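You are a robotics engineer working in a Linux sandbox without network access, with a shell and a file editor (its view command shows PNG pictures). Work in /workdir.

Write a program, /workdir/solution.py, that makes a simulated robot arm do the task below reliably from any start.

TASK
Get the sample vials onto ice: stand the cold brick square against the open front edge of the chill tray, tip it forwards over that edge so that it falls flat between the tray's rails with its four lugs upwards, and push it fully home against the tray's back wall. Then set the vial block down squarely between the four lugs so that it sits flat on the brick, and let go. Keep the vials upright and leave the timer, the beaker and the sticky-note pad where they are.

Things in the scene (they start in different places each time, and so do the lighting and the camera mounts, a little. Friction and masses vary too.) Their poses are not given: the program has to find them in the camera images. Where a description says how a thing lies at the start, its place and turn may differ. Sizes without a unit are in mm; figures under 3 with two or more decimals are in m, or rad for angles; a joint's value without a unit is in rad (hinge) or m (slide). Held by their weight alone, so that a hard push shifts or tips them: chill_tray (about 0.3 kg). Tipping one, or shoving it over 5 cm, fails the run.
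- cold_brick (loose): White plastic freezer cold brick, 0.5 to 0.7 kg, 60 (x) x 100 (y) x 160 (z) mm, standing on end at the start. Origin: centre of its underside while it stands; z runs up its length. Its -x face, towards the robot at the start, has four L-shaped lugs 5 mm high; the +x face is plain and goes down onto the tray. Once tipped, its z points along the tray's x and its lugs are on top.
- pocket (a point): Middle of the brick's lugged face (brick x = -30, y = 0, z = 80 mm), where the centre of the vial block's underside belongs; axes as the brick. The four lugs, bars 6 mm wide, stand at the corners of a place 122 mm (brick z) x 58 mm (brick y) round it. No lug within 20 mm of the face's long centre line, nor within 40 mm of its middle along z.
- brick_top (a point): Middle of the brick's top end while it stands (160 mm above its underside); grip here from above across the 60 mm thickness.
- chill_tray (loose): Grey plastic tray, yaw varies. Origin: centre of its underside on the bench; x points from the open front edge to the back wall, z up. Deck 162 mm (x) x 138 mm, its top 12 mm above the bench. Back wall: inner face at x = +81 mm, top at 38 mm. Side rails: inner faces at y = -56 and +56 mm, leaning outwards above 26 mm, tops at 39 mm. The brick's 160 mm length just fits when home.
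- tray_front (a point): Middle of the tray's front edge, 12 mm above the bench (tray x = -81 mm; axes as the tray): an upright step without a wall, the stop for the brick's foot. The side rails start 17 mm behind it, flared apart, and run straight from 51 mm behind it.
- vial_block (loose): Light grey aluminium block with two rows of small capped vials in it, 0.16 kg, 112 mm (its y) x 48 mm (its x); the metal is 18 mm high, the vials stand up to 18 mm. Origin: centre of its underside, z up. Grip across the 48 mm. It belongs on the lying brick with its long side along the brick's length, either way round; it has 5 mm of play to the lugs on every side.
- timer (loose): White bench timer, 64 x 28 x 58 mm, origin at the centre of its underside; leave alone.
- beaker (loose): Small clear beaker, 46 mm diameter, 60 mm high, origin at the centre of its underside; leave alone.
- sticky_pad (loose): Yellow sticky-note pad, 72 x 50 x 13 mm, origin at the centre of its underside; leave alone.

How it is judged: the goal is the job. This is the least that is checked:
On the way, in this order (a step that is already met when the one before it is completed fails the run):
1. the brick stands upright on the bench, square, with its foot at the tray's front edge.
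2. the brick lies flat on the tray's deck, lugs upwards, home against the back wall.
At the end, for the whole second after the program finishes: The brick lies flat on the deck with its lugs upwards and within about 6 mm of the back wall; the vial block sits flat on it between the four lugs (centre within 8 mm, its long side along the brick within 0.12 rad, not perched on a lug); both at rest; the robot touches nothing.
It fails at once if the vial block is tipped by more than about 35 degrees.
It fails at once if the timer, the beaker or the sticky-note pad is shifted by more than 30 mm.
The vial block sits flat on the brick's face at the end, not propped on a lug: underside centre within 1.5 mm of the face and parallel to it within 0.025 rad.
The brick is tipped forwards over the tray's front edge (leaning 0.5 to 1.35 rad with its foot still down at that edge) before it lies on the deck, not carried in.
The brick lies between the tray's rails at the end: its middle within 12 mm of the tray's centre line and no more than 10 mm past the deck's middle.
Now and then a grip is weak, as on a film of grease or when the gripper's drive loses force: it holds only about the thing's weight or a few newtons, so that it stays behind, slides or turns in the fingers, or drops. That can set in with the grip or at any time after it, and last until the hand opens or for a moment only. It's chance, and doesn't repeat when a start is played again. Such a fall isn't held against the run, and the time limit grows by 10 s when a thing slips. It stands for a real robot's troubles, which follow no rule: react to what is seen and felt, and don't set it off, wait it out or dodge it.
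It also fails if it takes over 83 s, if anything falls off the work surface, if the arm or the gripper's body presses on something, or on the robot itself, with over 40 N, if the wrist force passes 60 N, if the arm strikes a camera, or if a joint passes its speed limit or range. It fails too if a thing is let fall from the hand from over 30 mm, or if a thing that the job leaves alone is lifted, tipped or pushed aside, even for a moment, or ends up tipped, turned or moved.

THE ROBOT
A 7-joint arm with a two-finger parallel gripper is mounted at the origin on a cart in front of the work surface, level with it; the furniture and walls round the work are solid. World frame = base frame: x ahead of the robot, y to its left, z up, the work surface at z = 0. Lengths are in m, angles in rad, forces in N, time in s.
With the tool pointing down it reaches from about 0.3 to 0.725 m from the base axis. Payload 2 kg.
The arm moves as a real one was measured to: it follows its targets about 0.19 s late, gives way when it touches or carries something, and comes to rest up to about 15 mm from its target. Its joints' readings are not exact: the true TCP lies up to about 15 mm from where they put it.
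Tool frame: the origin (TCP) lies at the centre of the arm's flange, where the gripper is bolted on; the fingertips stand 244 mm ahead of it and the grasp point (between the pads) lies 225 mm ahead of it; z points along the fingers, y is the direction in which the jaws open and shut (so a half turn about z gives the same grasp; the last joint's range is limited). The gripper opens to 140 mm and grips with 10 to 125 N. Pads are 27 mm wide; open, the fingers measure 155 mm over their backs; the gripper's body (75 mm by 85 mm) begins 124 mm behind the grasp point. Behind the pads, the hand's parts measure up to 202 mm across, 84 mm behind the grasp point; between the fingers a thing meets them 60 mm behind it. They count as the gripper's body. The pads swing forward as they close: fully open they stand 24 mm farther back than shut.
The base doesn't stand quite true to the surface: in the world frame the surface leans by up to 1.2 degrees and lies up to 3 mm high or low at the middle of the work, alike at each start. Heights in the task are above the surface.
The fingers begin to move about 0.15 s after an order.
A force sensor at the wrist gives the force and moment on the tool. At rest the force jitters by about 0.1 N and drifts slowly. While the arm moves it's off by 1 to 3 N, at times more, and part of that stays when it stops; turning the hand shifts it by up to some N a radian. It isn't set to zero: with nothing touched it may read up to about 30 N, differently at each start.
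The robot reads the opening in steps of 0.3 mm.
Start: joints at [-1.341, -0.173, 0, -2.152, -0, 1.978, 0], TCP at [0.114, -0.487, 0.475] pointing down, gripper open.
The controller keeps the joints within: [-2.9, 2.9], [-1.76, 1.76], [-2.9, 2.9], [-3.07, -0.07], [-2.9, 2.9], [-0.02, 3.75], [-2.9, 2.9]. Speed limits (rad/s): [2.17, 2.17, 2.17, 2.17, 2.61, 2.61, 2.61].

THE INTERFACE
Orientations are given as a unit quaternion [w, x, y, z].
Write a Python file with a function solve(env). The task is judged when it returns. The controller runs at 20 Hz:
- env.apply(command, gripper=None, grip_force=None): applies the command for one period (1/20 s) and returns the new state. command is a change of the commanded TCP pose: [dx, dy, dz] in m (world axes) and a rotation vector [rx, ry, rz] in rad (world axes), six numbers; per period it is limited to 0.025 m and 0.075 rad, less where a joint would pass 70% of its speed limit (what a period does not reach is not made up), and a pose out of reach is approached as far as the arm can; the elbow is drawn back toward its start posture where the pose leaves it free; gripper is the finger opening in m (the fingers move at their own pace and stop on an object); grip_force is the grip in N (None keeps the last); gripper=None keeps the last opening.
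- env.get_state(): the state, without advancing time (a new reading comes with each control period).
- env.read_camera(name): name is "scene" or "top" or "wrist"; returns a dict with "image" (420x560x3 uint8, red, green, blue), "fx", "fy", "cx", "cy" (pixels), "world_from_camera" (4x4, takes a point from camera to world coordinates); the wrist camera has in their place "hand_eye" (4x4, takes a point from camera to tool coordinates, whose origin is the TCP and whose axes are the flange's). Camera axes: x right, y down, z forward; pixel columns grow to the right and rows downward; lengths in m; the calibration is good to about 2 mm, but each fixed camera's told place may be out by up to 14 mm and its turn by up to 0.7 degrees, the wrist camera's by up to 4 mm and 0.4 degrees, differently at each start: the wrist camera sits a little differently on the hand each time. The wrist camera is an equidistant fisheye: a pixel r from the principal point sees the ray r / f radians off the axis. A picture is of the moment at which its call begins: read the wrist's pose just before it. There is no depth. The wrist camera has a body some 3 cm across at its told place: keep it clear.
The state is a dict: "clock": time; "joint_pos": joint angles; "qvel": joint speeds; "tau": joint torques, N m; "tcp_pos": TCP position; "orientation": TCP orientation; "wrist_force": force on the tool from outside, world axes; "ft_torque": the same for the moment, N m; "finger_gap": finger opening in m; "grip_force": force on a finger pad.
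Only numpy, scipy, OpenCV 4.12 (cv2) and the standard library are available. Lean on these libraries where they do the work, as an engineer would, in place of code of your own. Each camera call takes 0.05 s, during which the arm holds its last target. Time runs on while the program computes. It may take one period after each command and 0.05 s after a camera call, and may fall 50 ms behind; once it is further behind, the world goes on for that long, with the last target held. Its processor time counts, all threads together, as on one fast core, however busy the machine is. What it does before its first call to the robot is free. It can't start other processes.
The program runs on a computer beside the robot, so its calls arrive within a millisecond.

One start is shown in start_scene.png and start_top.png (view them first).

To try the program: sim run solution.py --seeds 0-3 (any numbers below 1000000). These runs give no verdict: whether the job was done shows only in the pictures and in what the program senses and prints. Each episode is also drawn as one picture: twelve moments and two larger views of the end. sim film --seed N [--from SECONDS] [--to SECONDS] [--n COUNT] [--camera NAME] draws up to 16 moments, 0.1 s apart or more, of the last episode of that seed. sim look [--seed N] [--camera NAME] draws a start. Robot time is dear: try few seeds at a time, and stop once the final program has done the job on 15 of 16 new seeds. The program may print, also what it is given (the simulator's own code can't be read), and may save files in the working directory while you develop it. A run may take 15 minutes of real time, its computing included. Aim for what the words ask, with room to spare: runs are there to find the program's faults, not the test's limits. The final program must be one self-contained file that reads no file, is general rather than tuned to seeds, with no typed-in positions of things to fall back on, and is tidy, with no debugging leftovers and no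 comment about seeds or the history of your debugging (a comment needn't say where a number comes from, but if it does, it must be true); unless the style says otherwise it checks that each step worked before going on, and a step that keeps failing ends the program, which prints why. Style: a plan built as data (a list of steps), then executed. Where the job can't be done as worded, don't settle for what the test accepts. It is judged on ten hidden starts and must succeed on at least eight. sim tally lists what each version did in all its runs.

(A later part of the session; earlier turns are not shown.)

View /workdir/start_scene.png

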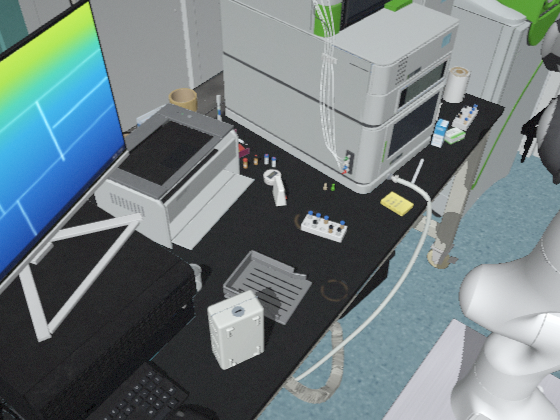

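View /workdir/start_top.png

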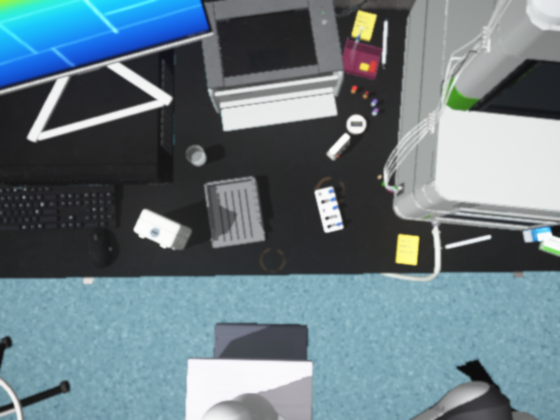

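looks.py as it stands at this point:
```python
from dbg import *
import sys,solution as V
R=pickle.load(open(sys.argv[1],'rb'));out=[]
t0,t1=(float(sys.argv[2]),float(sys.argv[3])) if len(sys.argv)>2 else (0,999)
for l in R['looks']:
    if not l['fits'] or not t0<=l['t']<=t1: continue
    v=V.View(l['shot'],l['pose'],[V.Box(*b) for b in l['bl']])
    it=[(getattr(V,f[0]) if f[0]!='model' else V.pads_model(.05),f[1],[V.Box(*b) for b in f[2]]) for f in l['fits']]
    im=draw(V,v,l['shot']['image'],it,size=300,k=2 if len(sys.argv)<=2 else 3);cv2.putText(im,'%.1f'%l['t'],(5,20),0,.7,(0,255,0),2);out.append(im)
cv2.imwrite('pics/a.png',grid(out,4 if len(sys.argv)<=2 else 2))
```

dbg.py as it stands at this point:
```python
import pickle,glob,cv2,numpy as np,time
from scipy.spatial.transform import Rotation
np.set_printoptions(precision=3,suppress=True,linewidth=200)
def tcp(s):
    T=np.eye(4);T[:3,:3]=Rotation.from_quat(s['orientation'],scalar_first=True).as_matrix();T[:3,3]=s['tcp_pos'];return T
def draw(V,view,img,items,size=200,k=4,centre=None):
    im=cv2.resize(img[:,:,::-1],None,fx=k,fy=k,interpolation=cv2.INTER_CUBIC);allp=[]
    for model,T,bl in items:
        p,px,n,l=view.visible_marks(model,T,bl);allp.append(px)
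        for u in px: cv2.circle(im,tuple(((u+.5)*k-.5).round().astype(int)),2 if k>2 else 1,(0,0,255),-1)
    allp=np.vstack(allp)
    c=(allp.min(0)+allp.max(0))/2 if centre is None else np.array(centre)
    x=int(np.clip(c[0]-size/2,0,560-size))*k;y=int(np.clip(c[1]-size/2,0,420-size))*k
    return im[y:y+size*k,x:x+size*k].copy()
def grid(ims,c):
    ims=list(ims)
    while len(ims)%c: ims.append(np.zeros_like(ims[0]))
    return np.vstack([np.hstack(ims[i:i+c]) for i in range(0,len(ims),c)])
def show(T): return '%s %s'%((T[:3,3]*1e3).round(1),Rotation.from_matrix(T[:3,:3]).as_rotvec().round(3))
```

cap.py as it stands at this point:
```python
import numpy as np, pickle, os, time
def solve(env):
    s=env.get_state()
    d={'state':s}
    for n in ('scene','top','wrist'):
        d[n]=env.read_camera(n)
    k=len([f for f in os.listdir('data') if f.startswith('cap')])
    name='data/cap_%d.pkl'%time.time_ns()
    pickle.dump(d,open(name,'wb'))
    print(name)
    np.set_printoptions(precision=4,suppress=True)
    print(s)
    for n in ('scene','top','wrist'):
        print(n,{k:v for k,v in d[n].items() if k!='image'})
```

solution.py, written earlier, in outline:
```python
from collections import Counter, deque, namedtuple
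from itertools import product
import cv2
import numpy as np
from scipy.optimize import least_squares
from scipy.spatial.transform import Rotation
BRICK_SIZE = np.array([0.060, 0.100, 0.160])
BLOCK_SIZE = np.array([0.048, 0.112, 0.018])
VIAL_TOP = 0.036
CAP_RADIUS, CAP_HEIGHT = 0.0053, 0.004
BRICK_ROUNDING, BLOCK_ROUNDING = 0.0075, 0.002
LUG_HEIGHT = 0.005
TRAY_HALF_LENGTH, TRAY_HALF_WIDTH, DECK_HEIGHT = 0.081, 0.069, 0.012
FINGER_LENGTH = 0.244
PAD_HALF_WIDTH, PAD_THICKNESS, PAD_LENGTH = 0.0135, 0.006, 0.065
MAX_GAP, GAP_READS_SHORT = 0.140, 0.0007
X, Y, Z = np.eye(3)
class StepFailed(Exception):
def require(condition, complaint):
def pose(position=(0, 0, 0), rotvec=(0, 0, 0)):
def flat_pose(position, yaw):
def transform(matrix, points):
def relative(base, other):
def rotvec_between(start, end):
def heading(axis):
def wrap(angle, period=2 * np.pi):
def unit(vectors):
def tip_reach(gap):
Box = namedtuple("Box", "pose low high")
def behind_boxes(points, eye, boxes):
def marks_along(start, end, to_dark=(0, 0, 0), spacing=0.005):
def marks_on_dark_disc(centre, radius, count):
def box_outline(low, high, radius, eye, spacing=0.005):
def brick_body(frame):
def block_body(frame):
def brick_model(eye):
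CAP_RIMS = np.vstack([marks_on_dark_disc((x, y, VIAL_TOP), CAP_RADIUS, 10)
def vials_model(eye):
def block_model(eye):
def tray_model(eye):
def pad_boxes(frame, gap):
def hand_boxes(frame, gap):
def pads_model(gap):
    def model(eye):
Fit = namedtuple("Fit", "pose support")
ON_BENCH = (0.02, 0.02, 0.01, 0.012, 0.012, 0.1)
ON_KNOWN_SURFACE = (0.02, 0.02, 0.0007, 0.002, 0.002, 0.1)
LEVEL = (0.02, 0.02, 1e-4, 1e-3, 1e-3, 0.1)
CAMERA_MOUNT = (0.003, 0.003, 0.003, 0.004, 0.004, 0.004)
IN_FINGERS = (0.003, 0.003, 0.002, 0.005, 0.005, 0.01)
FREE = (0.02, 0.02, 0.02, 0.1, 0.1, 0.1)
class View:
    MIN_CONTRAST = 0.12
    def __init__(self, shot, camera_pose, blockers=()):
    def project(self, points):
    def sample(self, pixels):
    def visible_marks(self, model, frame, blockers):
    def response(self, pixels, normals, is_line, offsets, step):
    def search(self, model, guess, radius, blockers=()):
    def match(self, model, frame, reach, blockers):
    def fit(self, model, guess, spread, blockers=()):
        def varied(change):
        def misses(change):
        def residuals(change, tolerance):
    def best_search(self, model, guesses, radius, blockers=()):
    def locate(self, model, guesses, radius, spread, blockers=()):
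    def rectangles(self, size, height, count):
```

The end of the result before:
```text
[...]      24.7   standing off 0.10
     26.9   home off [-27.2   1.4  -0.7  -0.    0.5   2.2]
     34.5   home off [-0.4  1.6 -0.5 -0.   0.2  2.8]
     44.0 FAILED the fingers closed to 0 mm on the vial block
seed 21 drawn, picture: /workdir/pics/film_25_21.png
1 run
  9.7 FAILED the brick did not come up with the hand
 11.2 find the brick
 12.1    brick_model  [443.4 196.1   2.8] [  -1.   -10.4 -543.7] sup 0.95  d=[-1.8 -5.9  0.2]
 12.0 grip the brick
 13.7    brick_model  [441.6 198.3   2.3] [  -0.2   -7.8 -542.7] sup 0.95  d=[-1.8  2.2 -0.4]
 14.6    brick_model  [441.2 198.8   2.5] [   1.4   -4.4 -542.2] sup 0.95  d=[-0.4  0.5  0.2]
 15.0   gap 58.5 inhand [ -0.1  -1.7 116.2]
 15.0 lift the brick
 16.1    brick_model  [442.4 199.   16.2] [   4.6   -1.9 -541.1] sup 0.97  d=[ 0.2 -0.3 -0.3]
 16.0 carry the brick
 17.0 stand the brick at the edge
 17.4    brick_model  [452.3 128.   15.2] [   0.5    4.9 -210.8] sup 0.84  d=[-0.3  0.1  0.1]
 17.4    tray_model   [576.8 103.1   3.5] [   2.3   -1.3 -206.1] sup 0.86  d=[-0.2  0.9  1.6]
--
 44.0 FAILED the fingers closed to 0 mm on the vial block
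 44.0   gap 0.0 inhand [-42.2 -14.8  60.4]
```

```bash
cd /workdir; tail -14 data/run_217236766.txt; python3 looks.py data/run_217236766.pkl 34 45; python3 - <<'E'
from dbg import *
R=pickle.load(open('data/run_217236766.pkl','rb'))
for s,w,t in R['ticks'][::3]:
    if 36<s['clock']<47: print('%.2f'%s['clock'],(tcp(s)@[0,0,.244,1])[:3],w[:3,3],s['wrist_force'].round(1),s['ft_torque'].round(1),round(s['finger_gap']*1e3),round(s['grip_force']))
E
sim film --seed 21 --from 36.5 --to 45 --n 12 --camera scene
```

View /workdir/pics/a.png

View /workdir/pics/film_25_21.png

```text
 26.9   home off [-27.2   1.4  -0.7  -0.    0.5   2.2]
 26.9 push the brick home
 34.5    brick_model  [510.9 117.3  42.6] [ 161.9 1556.8 -158.8] sup 0.95  d=[ 4.1  0.1 -0.5]
 34.5    tray_model   [588.9  99.6   1.5] [   2.5  -11.6 -207. ] sup 0.93  d=[ 4.6 -0.2 -0.2]
 34.5    brick_model  [511.  117.3  42.1] [ 162.1 1553.4 -158.1] sup 0.95  d=[-0.  -0.  -0.5]
 34.5   home off [-0.4  1.6 -0.5 -0.   0.2  2.8]
 34.5 find the block
 37.0    block_model  [ 506.5 -286.     0.4] [ -11.7   -7.1 1353.2] sup 0.86  d=[ 1.7 -0.6  0.4]
 37.0 grip the block
 39.6    block_model  [ 505.8 -283.4   -0. ] [ -13.1   -3.  1356.7] sup 0.84  d=[-0.6  2.6 -0.4]
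 41.6    block_model  [ 505.4 -282.4   -0.7] [ -10.8   -0.5 1357.6] sup 0.82  d=[-0.4  1.  -0.7]
 43.4    block_model  [ 505.4 -282.2   -0.9] [ -11.3   -0.7 1357.8] sup 0.82  d=[-0.   0.2 -0.2]
 44.0 FAILED the fingers closed to 0 mm on the vial block
 44.0   gap 0.0 inhand [-42.2 -14.8  60.4]
36.04 [ 0.537 -0.149  0.126] [ 0.53  -0.187  0.129] [-10.2   7.6  -3.6] [-0.4 -0.3  0. ] 74 0
36.19 [ 0.529 -0.184  0.129] [ 0.523 -0.22   0.131] [-8.7  8.4 -0.6] [-0.3 -0.2  0. ] 74 0
36.34 [ 0.523 -0.217  0.131] [ 0.518 -0.246  0.133] [-10.5  10.7  -2.5] [-0.4 -0.3  0. ] 74 0
36.49 [ 0.518 -0.245  0.132] [ 0.515 -0.266  0.134] [-10.4   8.5  -1.3] [-0.4 -0.3  0. ] 74 0
36.64 [ 0.514 -0.266  0.133] [ 0.512 -0.279  0.134] [-11.1   9.6  -0.3] [-0.4 -0.2  0. ] 74 0
36.79 [ 0.512 -0.281  0.134] [ 0.512 -0.283  0.135] [-9.5 11.2 -0.6] [-0.2 -0.3  0.1] 74 0
36.94 [ 0.512 -0.281  0.133] [ 0.512 -0.283  0.135] [-8.9  9.  -1.3] [-0.3 -0.3  0. ] 74 0
37.37 [ 0.512 -0.28   0.133] [ 0.512 -0.283  0.133] [-9.2 10.4 -1.4] [-0.1 -0.2  0. ] 74 0
37.52 [ 0.513 -0.281  0.132] [ 0.511 -0.283  0.123] [-9.1  9.2 -0.4] [-0.2 -0.2  0. ] 74 0
37.67 [ 0.514 -0.285  0.126] [ 0.51  -0.284  0.107] [-8.4  9.3 -1.2] [-0.3 -0.2  0. ] 74 0
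37.82 [ 0.514 -0.286  0.111] [ 0.509 -0.284  0.087] [-9.3  8.4 -0.6] [-0.3 -0.2  0. ] 74 0
37.97 [ 0.513 -0.286  0.09 ] [ 0.508 -0.285  0.067] [-10.9   8.8  -0.8] [-0.3 -0.2  0. ] 74 0
38.12 [ 0.512 -0.287  0.07 ] [ 0.507 -0.286  0.05 ] [-11.3  12.3  17.4] [-2.2 -0.2  0.2] 74 0
38.27 [ 0.521 -0.293  0.069] [ 0.506 -0.286  0.041] [-8.5  9.7 11.1] [-1.2 -0.4  0.1] 74 0
38.42 [ 0.525 -0.295  0.068] [ 0.506 -0.286  0.039] [-7.8  9.2 14.6] [-1.5 -0.6  0.1] 74 0
38.57 [ 0.526 -0.294  0.068] [ 0.506 -0.286  0.039] [-8.6  9.9 16.9] [-1.6 -0.5  0.1] 74 0
38.72 [ 0.526 -0.294  0.068] [ 0.506 -0.286  0.039] [-9.3 10.3 17.2] [-1.6 -0.5  0. ] 74 0
38.87 [ 0.526 -0.294  0.068] [ 0.506 -0.286  0.039] [-9.4 10.5 17.7] [-1.6 -0.5  0. ] 74 0
39.02 [ 0.526 -0.294  0.068] [ 0.506 -0.286  0.039] [-9.2 10.4 17.5] [-1.6 -0.5  0. ] 74 0
39.17 [ 0.526 -0.294  0.068] [ 0.506 -0.286  0.039] [-9.3 10.  18.2] [-1.6 -0.5  0. ] 74 0
39.32 [ 0.526 -0.294  0.068] [ 0.506 -0.286  0.039] [-8.2  9.9 17.3] [-1.6 -0.6  0.1] 74 0
39.47 [ 0.525 -0.295  0.068] [ 0.506 -0.286  0.039] [-8.9  9.  18.5] [-1.8 -0.6  0.1] 74 0
39.67 [ 0.526 -0.294  0.068] [ 0.506 -0.286  0.038] [-7.5  8.4 17.8] [-1.8 -0.7  0.2] 74 0
39.82 [ 0.528 -0.295  0.067] [ 0.506 -0.285  0.032] [-5.4  6.9 17.9] [-1.9 -0.9  0.3] 74 0
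39.97 [ 0.531 -0.297  0.067] [ 0.506 -0.285  0.021] [-6.6  7.3 21.1] [-2.1 -0.8  0.2] 74 0
40.12 [ 0.534 -0.299  0.066] [ 0.506 -0.284  0.01 ] [-10.1   8.   26.5] [-2.5 -0.7 -0. ] 74 0
40.27 [ 0.538 -0.301  0.065] [ 0.506 -0.283  0.004] [-11.3   8.6  30.6] [-2.7 -0.7 -0.1] 74 0
40.42 [ 0.538 -0.302  0.065] [ 0.506 -0.283  0.003] [-11.8   9.2  32.8] [-2.9 -0.6 -0.2] 74 0
40.57 [ 0.538 -0.301  0.065] [ 0.506 -0.283  0.003] [-11.4   9.2  34.1] [-3.  -0.7 -0.1] 74 0
40.72 [ 0.538 -0.301  0.065] [ 0.506 -0.283  0.003] [-11.    8.6  32.8] [-3.  -0.7 -0.1] 74 0
40.87 [ 0.538 -0.301  0.065] [ 0.506 -0.283  0.003] [-10.6   8.4  34.7] [-3.1 -0.8 -0.1] 74 0
41.02 [ 0.538 -0.301  0.065] [ 0.506 -0.283  0.003] [-10.    7.8  33.2] [-3.1 -0.8 -0.1] 74 0
41.17 [ 0.538 -0.301  0.065] [ 0.506 -0.283  0.003] [-10.5   8.1  35. ] [-3.2 -0.8 -0.1] 74 0
41.32 [ 0.538 -0.301  0.065] [ 0.506 -0.283  0.003] [-9.6  7.3 34.1] [-3.2 -0.9 -0.1] 74 0
41.47 [ 0.538 -0.301  0.065] [ 0.506 -0.283  0.003] [-9.7  7.6 35.5] [-3.3 -0.9 -0.1] 74 0
41.67 [ 0.537 -0.302  0.065] [ 0.506 -0.283  0.003] [-9.2  6.7 34.8] [-3.3 -0.9 -0. ] 74 0
41.82 [ 0.537 -0.301  0.065] [ 0.506 -0.283  0.003] [-8.6  6.1 36. ] [-3.5 -1.   0. ] 74 0
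41.97 [ 0.537 -0.302  0.065] [ 0.505 -0.283  0.003] [-7.   4.7 34.8] [-3.5 -1.1  0.1] 74 0
42.12 [ 0.537 -0.302  0.065] [ 0.505 -0.282  0.002] [-7.6  4.7 36.2] [-3.6 -1.1  0. ] 74 0
42.27 [ 0.537 -0.302  0.065] [ 0.505 -0.282  0.002] [-7.   4.  35.9] [-3.7 -1.2  0.1] 74 0
42.42 [ 0.537 -0.302  0.065] [ 0.505 -0.282  0.002] [-7.   3.8 36.6] [-3.7 -1.2  0.1] 74 0
42.57 [ 0.537 -0.302  0.065] [ 0.505 -0.282  0.002] [-7.   3.5 36.3] [-3.7 -1.1  0. ] 74 0
42.72 [ 0.537 -0.302  0.065] [ 0.505 -0.282  0.002] [-7.   3.4 37.4] [-3.8 -1.2  0.1] 74 0
42.87 [ 0.537 -0.302  0.064] [ 0.505 -0.282  0.002] [-7.1  3.6 36.3] [-3.8 -1.2  0. ] 74 0
43.02 [ 0.537 -0.302  0.064] [ 0.505 -0.282  0.002] [-7.4  3.9 37.2] [-3.8 -1.2  0. ] 74 0
43.17 [ 0.537 -0.302  0.064] [ 0.505 -0.282  0.002] [-7.2  3.5 36.3] [-3.8 -1.2  0. ] 74 0
43.32 [ 0.537 -0.302  0.064] [ 0.505 -0.282  0.002] [-7.6  3.7 37.4] [-3.8 -1.2  0. ] 74 0
43.52 [ 0.537 -0.302  0.064] [ 0.505 -0.282  0.002] [-7.1  3.1 34.9] [-3.6 -1.2  0.1] 74 0
43.67 [ 0.536 -0.303  0.064] [ 0.505 -0.282  0.002] [-8.4  5.1 33. ] [-3.4 -1.  -0. ] 52 0
43.82 [ 0.536 -0.302  0.064] [ 0.505 -0.282  0.002] [-8.3  5.3 32.7] [-3.4 -1.  -0. ] 14 0
43.97 [ 0.536 -0.302  0.064] [ 0.505 -0.282  0.002] [-8.1  5.1 33. ] [-3.4 -1.  -0. ] 0 0
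44.12 [ 0.536 -0.302  0.064] [ 0.505 -0.282  0.002] [-8.1  5.1 32.9] [-3.4 -1.  -0. ] 0 0
44.27 [ 0.536 -0.302  0.064] [ 0.505 -0.282  0.002] [-8.2  5.  33.1] [-3.4 -1.  -0. ] 22 0
44.42 [ 0.536 -0.302  0.064] [ 0.505 -0.282  0.002] [-8.2  5.2 32.8] [-3.4 -1.  -0. ] 60 0
44.57 [ 0.536 -0.302  0.064] [ 0.505 -0.282  0.002] [-8.2  5.  33.1] [-3.4 -1.  -0. ] 74 0
44.72 [ 0.536 -0.302  0.064] [ 0.505 -0.282  0.004] [-6.1  4.  33.6] [-3.6 -1.2  0.1] 74 0
44.87 [ 0.536 -0.301  0.064] [ 0.505 -0.282  0.014] [-7.   4.6 34. ] [-3.5 -1.1  0.1] 74 0
45.02 [ 0.536 -0.301  0.064] [ 0.505 -0.282  0.031] [-6.2  3.9 28.1] [-3.1 -1.1  0.2] 74 0
45.17 [ 0.529 -0.296  0.065] [ 0.505 -0.282  0.053] [-6.9  8.1 15.6] [-1.6 -0.8  0.2] 74 0
45.32 [ 0.511 -0.281  0.061] [ 0.505 -0.282  0.078] [-9.4  9.3 -2. ] [-0.1 -0.1  0. ] 74 0
picture: /workdir/pics/part_1_21.png
```

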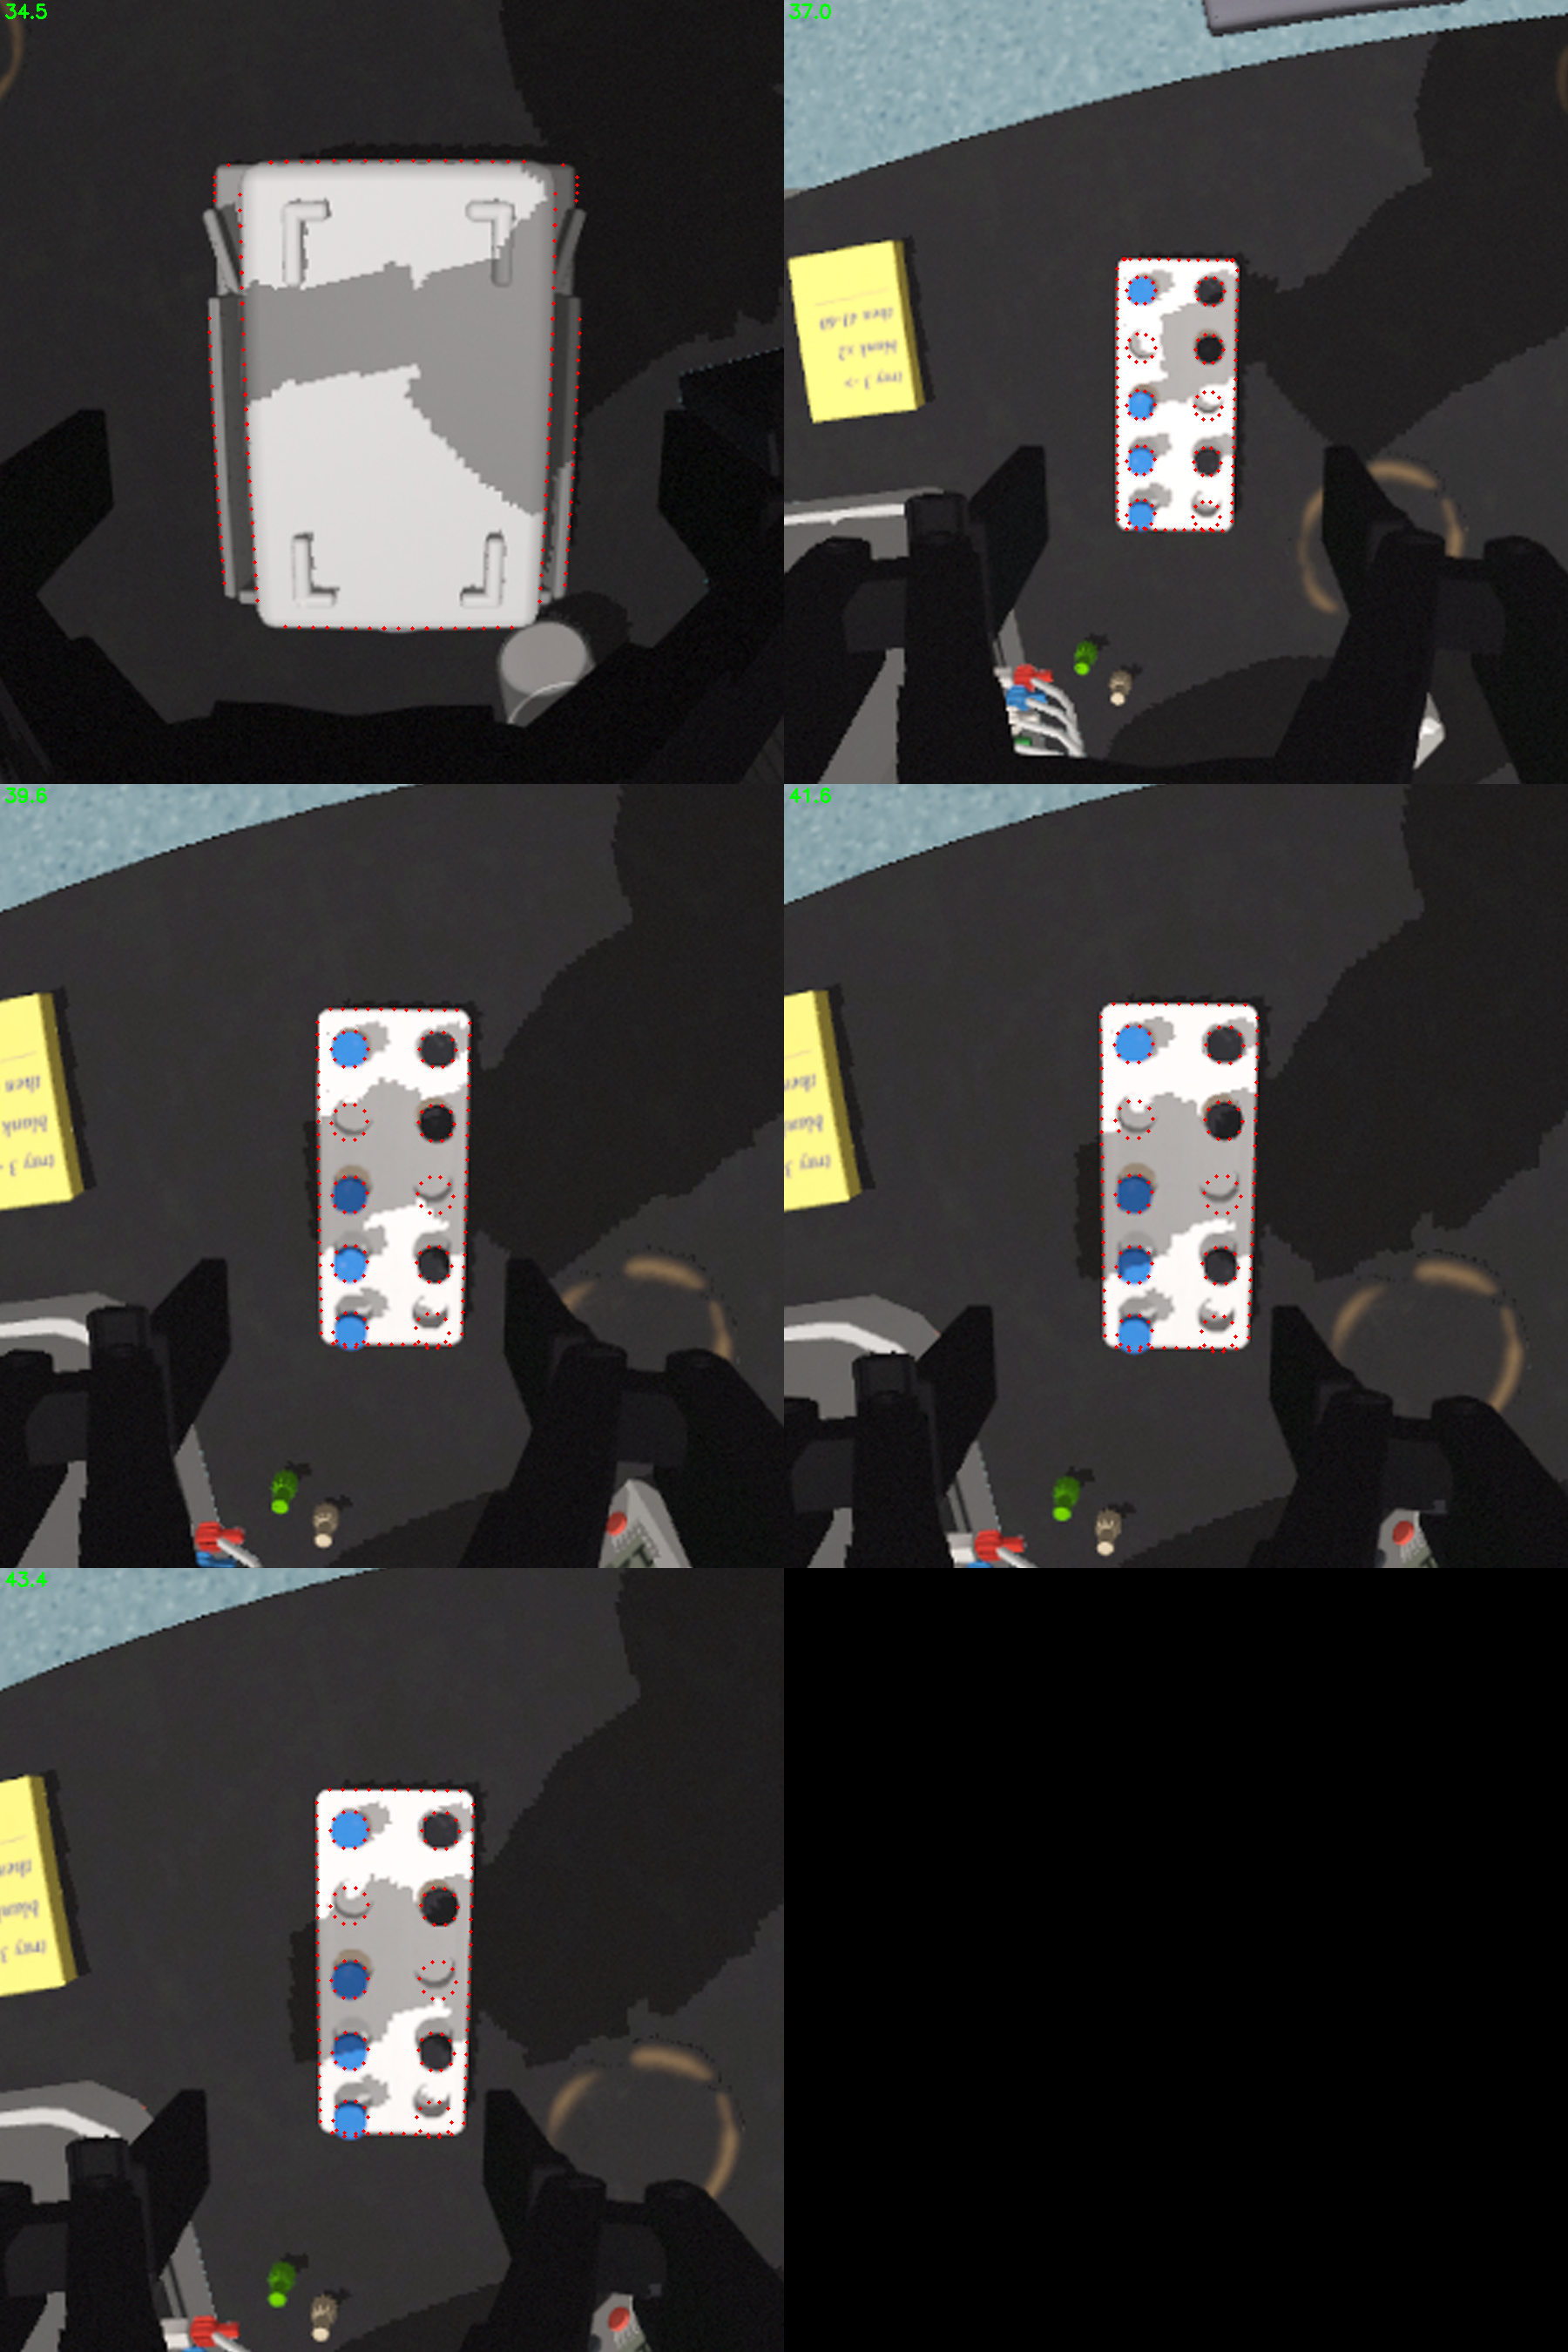

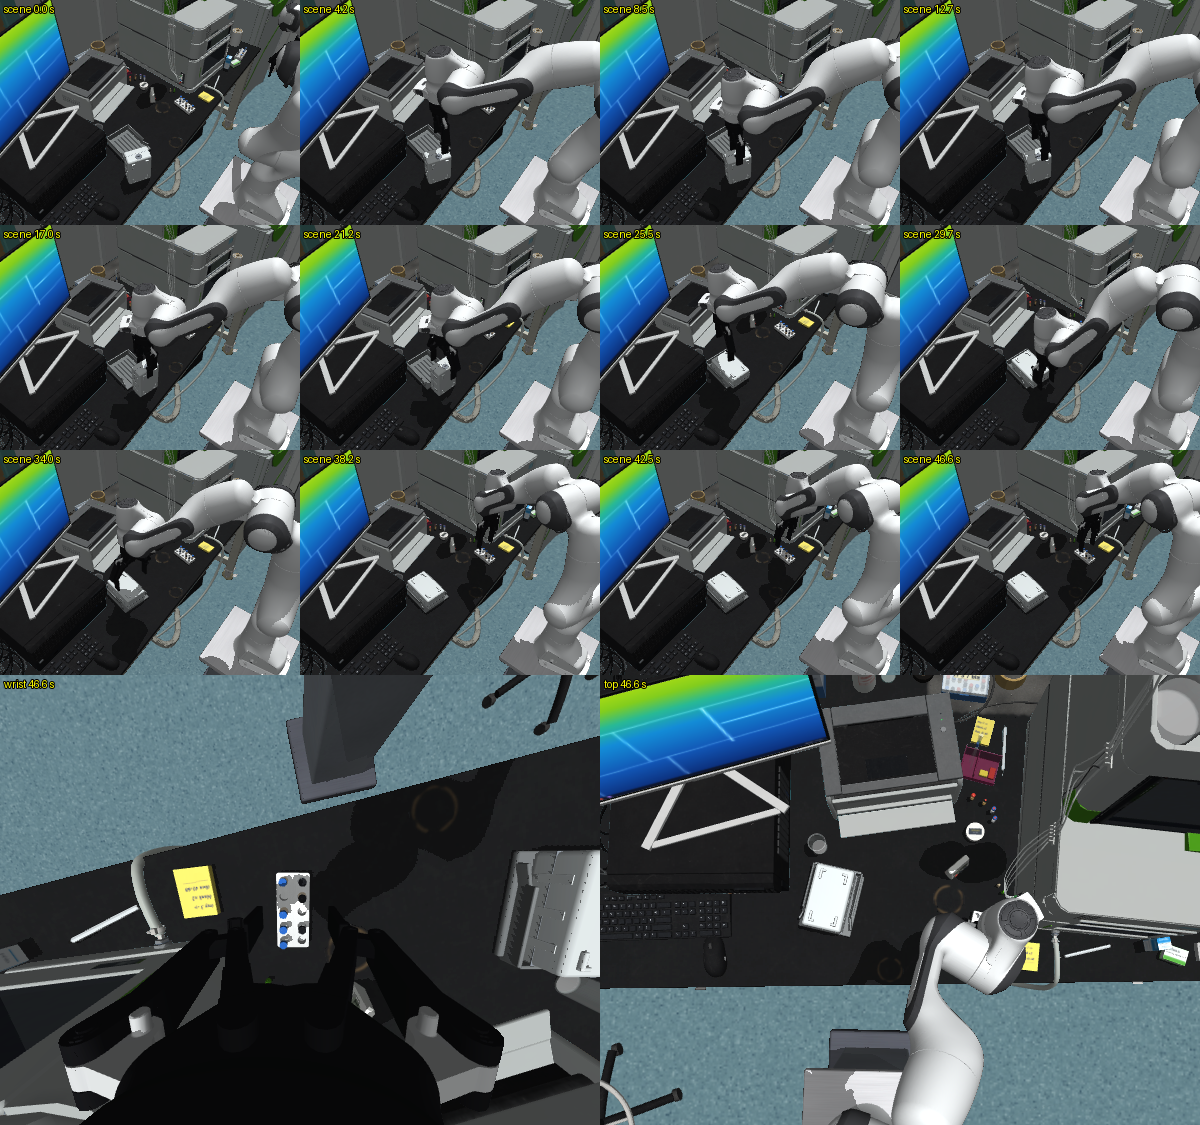

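```bash
cd /workdir; sim film --seed 21 --from 39 --to 39.1 --n 1 --camera top; sim film --seed 21 --from 39 --to 39.1 --n 1 --camera scene; ls -t pics | head -3; mkdir -p old; mv data/cap_* old/; cat > cap.py <<'E'
import pickle, time
def solve(env):
    d={n:env.read_camera(n) for n in ('scene','top')}
    pickle.dump(d,open('data/cap_%d.pkl'%time.time_ns(),'wb'))
E
sim run cap.py --seeds 100-129 | tail -1; cp old/cap_* data/
cat > t4.py <<'E'
from dbg import *
from solution import *
import solution as V
im=None
rows=[]
for fn in sorted(glob.glob('data/cap_*.pkl')):
    d=pickle.load(open(fn,'rb'))
    top,scene=(View(d[n],d[n]['world_from_camera']) for n in('top','scene'));r=[];it=[]
    for m,sz,h in((tray_model,(.166,.136),.02),(brick_model,(.06,.1),.16),(block_model,(.048,.112),.018)):
        f=find_roughly(top,scene,m,sz,h);r+=[*f.pose[:2,3],heading(f.pose[:3,0]),f.support];it.append((m,f.pose,()))
    r[10]=wrap(r[10]+np.pi/2,np.pi)
    print(np.round(r,2));rows.append(draw(V,top,d['top']['image'],it,size=340,k=1,centre=(270,200))[90:250])
cv2.imwrite('pics/a.png',grid(rows,5))
E
OPENBLAS_NUM_THREADS=1 python3 t4.py
```

View /workdir/pics/a.png

```text
picture: /workdir/pics/part_2_21.png
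picture: /workdir/pics/part_3_21.png
part_3_21.png
part_2_21.png
part_1_21.png
30 run
[ 0.54  0.04  0.01  0.78  0.55 -0.16  0.29  0.85  0.54  0.18 -0.26  0.72]
[ 0.65 -0.08 -0.25  0.8   0.44 -0.29  0.11  0.67  0.49  0.23 -0.44  0.56]
[ 0.61 -0.05 -0.06  0.75  0.52 -0.2  -0.13  0.86  0.51  0.13 -0.14  0.52]
[ 0.62  0.01 -0.21  0.72  0.5  -0.13 -0.19  0.84  0.45  0.26 -0.2   0.67]
[ 0.51 -0.03 -0.07  0.96  0.41  0.28 -0.04  0.82  0.5  -0.2  -0.13  0.67]
[ 0.61  0.07 -0.05  0.78  0.45  0.26 -0.22  0.65  0.47 -0.16  0.36  0.62]
[ 0.58 -0.09 -0.12  0.97  0.44  0.21 -0.53  0.72  0.51 -0.26 -0.38  0.64]
[ 0.59 -0.05 -0.13  0.79  0.47 -0.3  -0.04  0.66  0.51  0.17 -0.35  0.53]
[ 0.62 -0.03  0.05  0.92  0.48 -0.16  0.07  0.77  0.45  0.2  -0.21  0.64]
[ 0.59  0.03 -0.1   0.78  0.49 -0.13  0.3   0.71  0.55  0.19 -0.49  0.7 ]
[ 0.55  0.01  0.1   0.99  0.48 -0.2   0.35  0.8   0.48  0.23  0.03  0.79]
[ 0.61 -0.01 -0.16  0.86  0.41  0.28  0.21  0.73  0.46 -0.25  0.04  0.66]
[ 0.5   0.07  0.19  0.84  0.41  0.24  0.37  0.85  0.51 -0.19 -0.03  0.61]
[ 0.56  0.01 -0.01  0.85  0.51 -0.21  0.06  0.72  0.48  0.24  0.36  0.57]
[ 0.55 -0.02 -0.02  0.79  0.41  0.21 -0.22  0.82  0.52 -0.16  0.04  0.87]
[ 0.58 -0.06 -0.19  0.95  0.45  0.21  0.04  0.75  0.53 -0.28 -0.49  0.7 ]
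[ 0.56 -0.07 -0.08  0.78  0.53 -0.27  0.23  0.66  0.47  0.1   0.12  0.53]
[ 0.53 -0.04 -0.08  0.88  0.4   0.19 -0.08  0.74  0.56 -0.29  0.21  0.53]
[ 0.53 -0.15  0.07  0.78  0.53  0.12  0.17  0.86  0.52 -0.3   0.37  0.87]
[ 0.57  0.09  0.    0.81  0.41  0.23  0.16  0.69  0.46 -0.17  0.22  0.85]
[ 0.62  0.1  -0.23  0.78  0.46  0.29 -0.14  0.7   0.56 -0.08  0.83  0.58]
[ 0.57 -0.04  0.05  0.84  0.49 -0.24 -0.23  0.79  0.48  0.3  -0.07  0.76]
[ 0.64 -0.09  0.16  0.87  0.41 -0.2  -0.23  0.73  0.48  0.18 -0.48  0.78]
[ 0.61 -0.17  0.1   0.78  0.5   0.2  -0.18  0.62  0.43 -0.31 -0.32  0.64]
[ 0.6  -0.11  0.24  0.96  0.49  0.21  0.11  0.8   0.43 -0.25 -0.03  0.67]
[ 0.55 -0.05 -0.08  0.78  0.5  -0.24 -0.29  0.74  0.51  0.12 -0.6   0.76]
[ 0.62 -0.06 -0.1   0.87  0.53  0.15  0.13  0.9   0.53 -0.29  0.17  0.58]
[ 0.65  0.03 -0.18  0.81  0.49  0.1  -0.57  0.75  0.56 -0.17  0.45  0.62]
[ 0.58 -0.15  0.08  0.78  0.43  0.16 -0.28  0.95  0.45 -0.29  0.17  0.54]
[ 0.63 -0.09  0.03  0.89  0.51 -0.29  0.02  0.85  0.51  0.14  0.2   0.72]
[ 0.58 -0.02 -0.15  1.    0.42  0.2  -0.46  0.7   0.53 -0.26 -0.17  0.78]
[ 0.6   0.06 -0.15  0.77  0.57 -0.1  -0.18  0.76  0.44  0.28 -0.32  0.73]
[ 0.66 -0.01  0.12  0.8   0.48  0.2  -0.17  0.77  0.54 -0.27 -0.31  0.62]
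[ 0.55 -0.07  0.14  0.78  0.44 -0.21  0.36  0.86  0.54  0.11 -0.36  0.55]
[ 0.56 -0.05  0.2   0.68  0.5   0.24  0.42  0.84  0.51 -0.25 -0.11  0.61]
[ 0.62  0.02  0.15  0.81  0.45  0.12  0.26  0.73  0.55 -0.18  0.22  0.59]
[ 0.65 -0.08 -0.16  0.78  0.5  -0.25  0.12  0.68  0.56  0.14 -0.45  0.59]
[ 0.5  -0.04  0.21  0.78  0.44 -0.29 -0.34  0.75  0.48  0.2   0.51  0.71]
```

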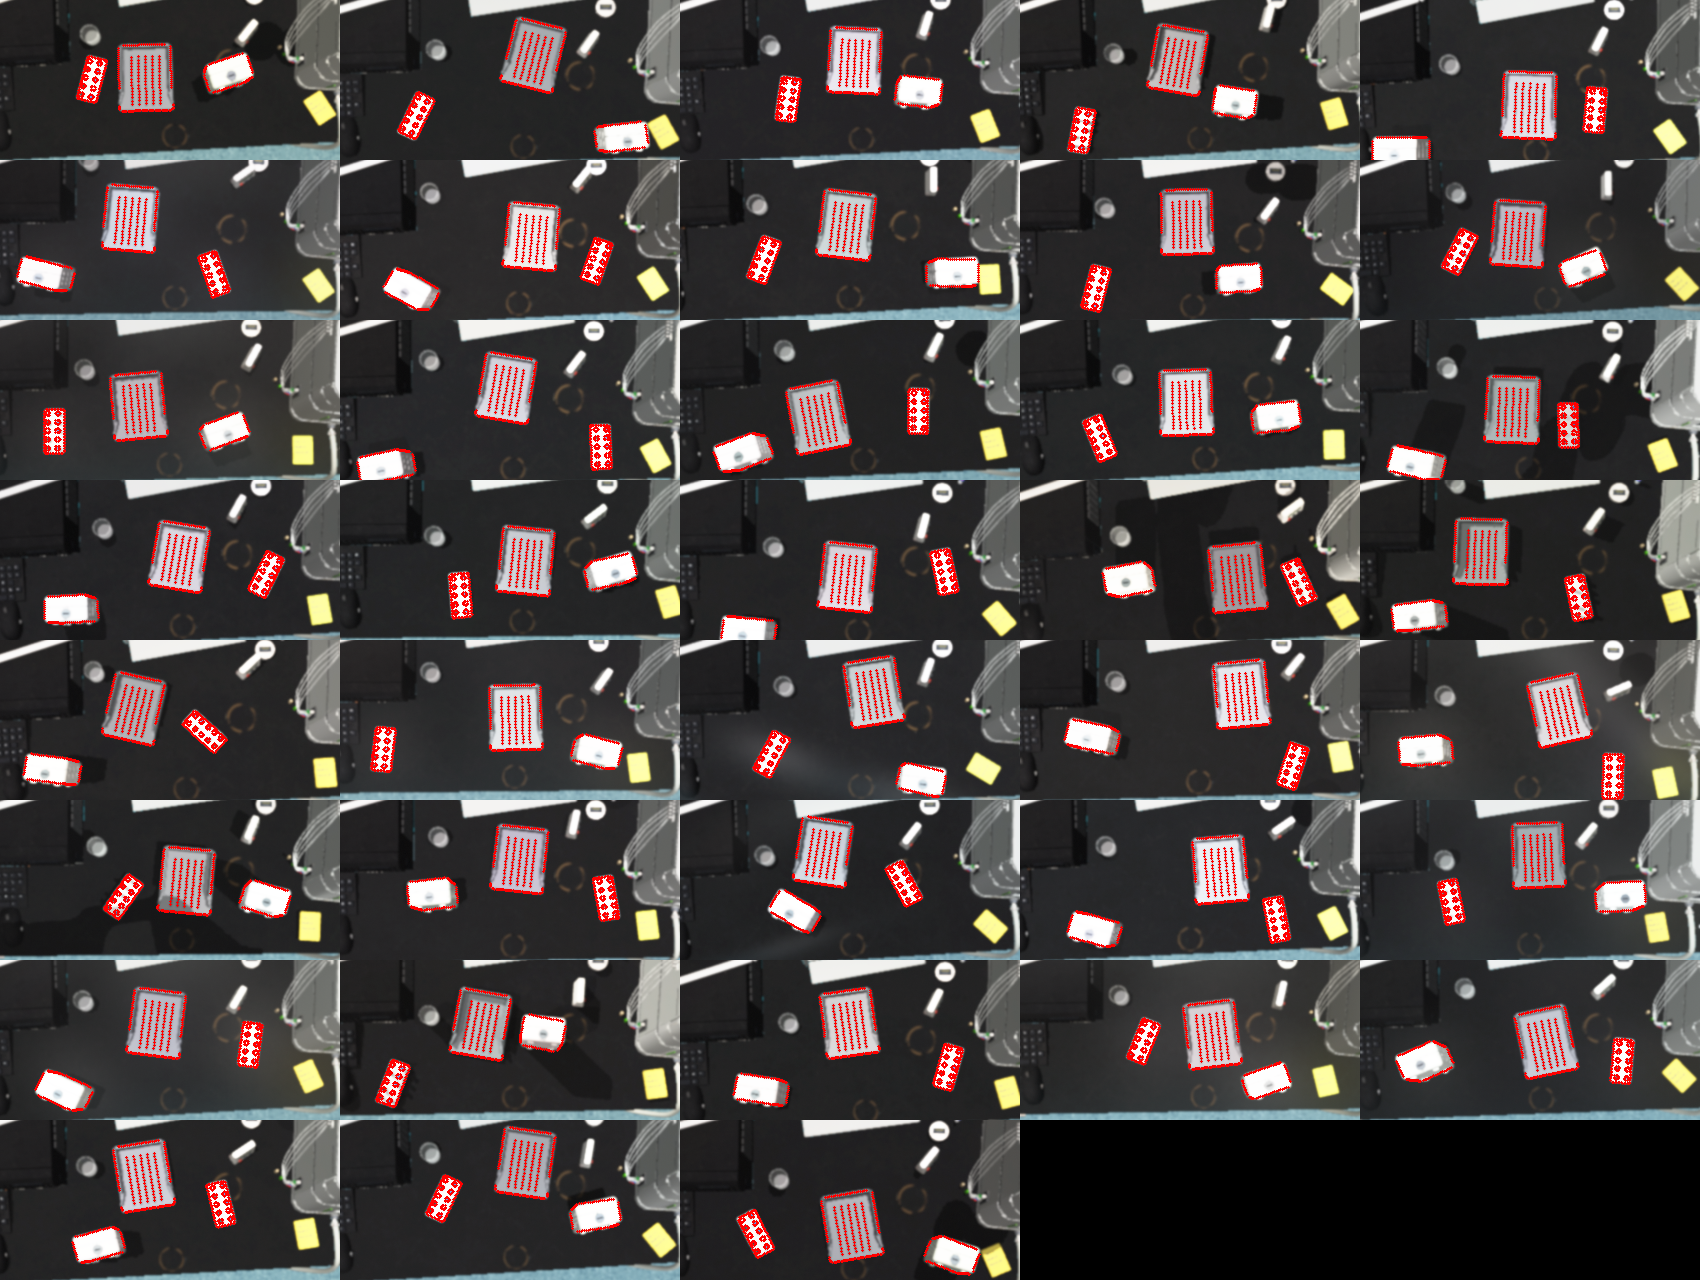

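```bash
cd /workdir; python3 - <<'E'
import cv2,numpy as np
a=cv2.imread('pics/part_2_21.png');b=cv2.imread('pics/part_3_21.png');print(a.shape)
h,w=a.shape[:2];k=w/560
A=cv2.resize(a[int(120*k):int(320*k),int(300*k):int(500*k)],(900,900),interpolation=cv2.INTER_CUBIC)
B=cv2.resize(b[int(10*k):int(230*k),int(250*k):int(470*k)],(900,900),interpolation=cv2.INTER_CUBIC)
cv2.imwrite('pics/b.png',np.hstack([A,B]))
E
```

View /workdir/pics/b.png

```text
(450, 1200, 3)
```

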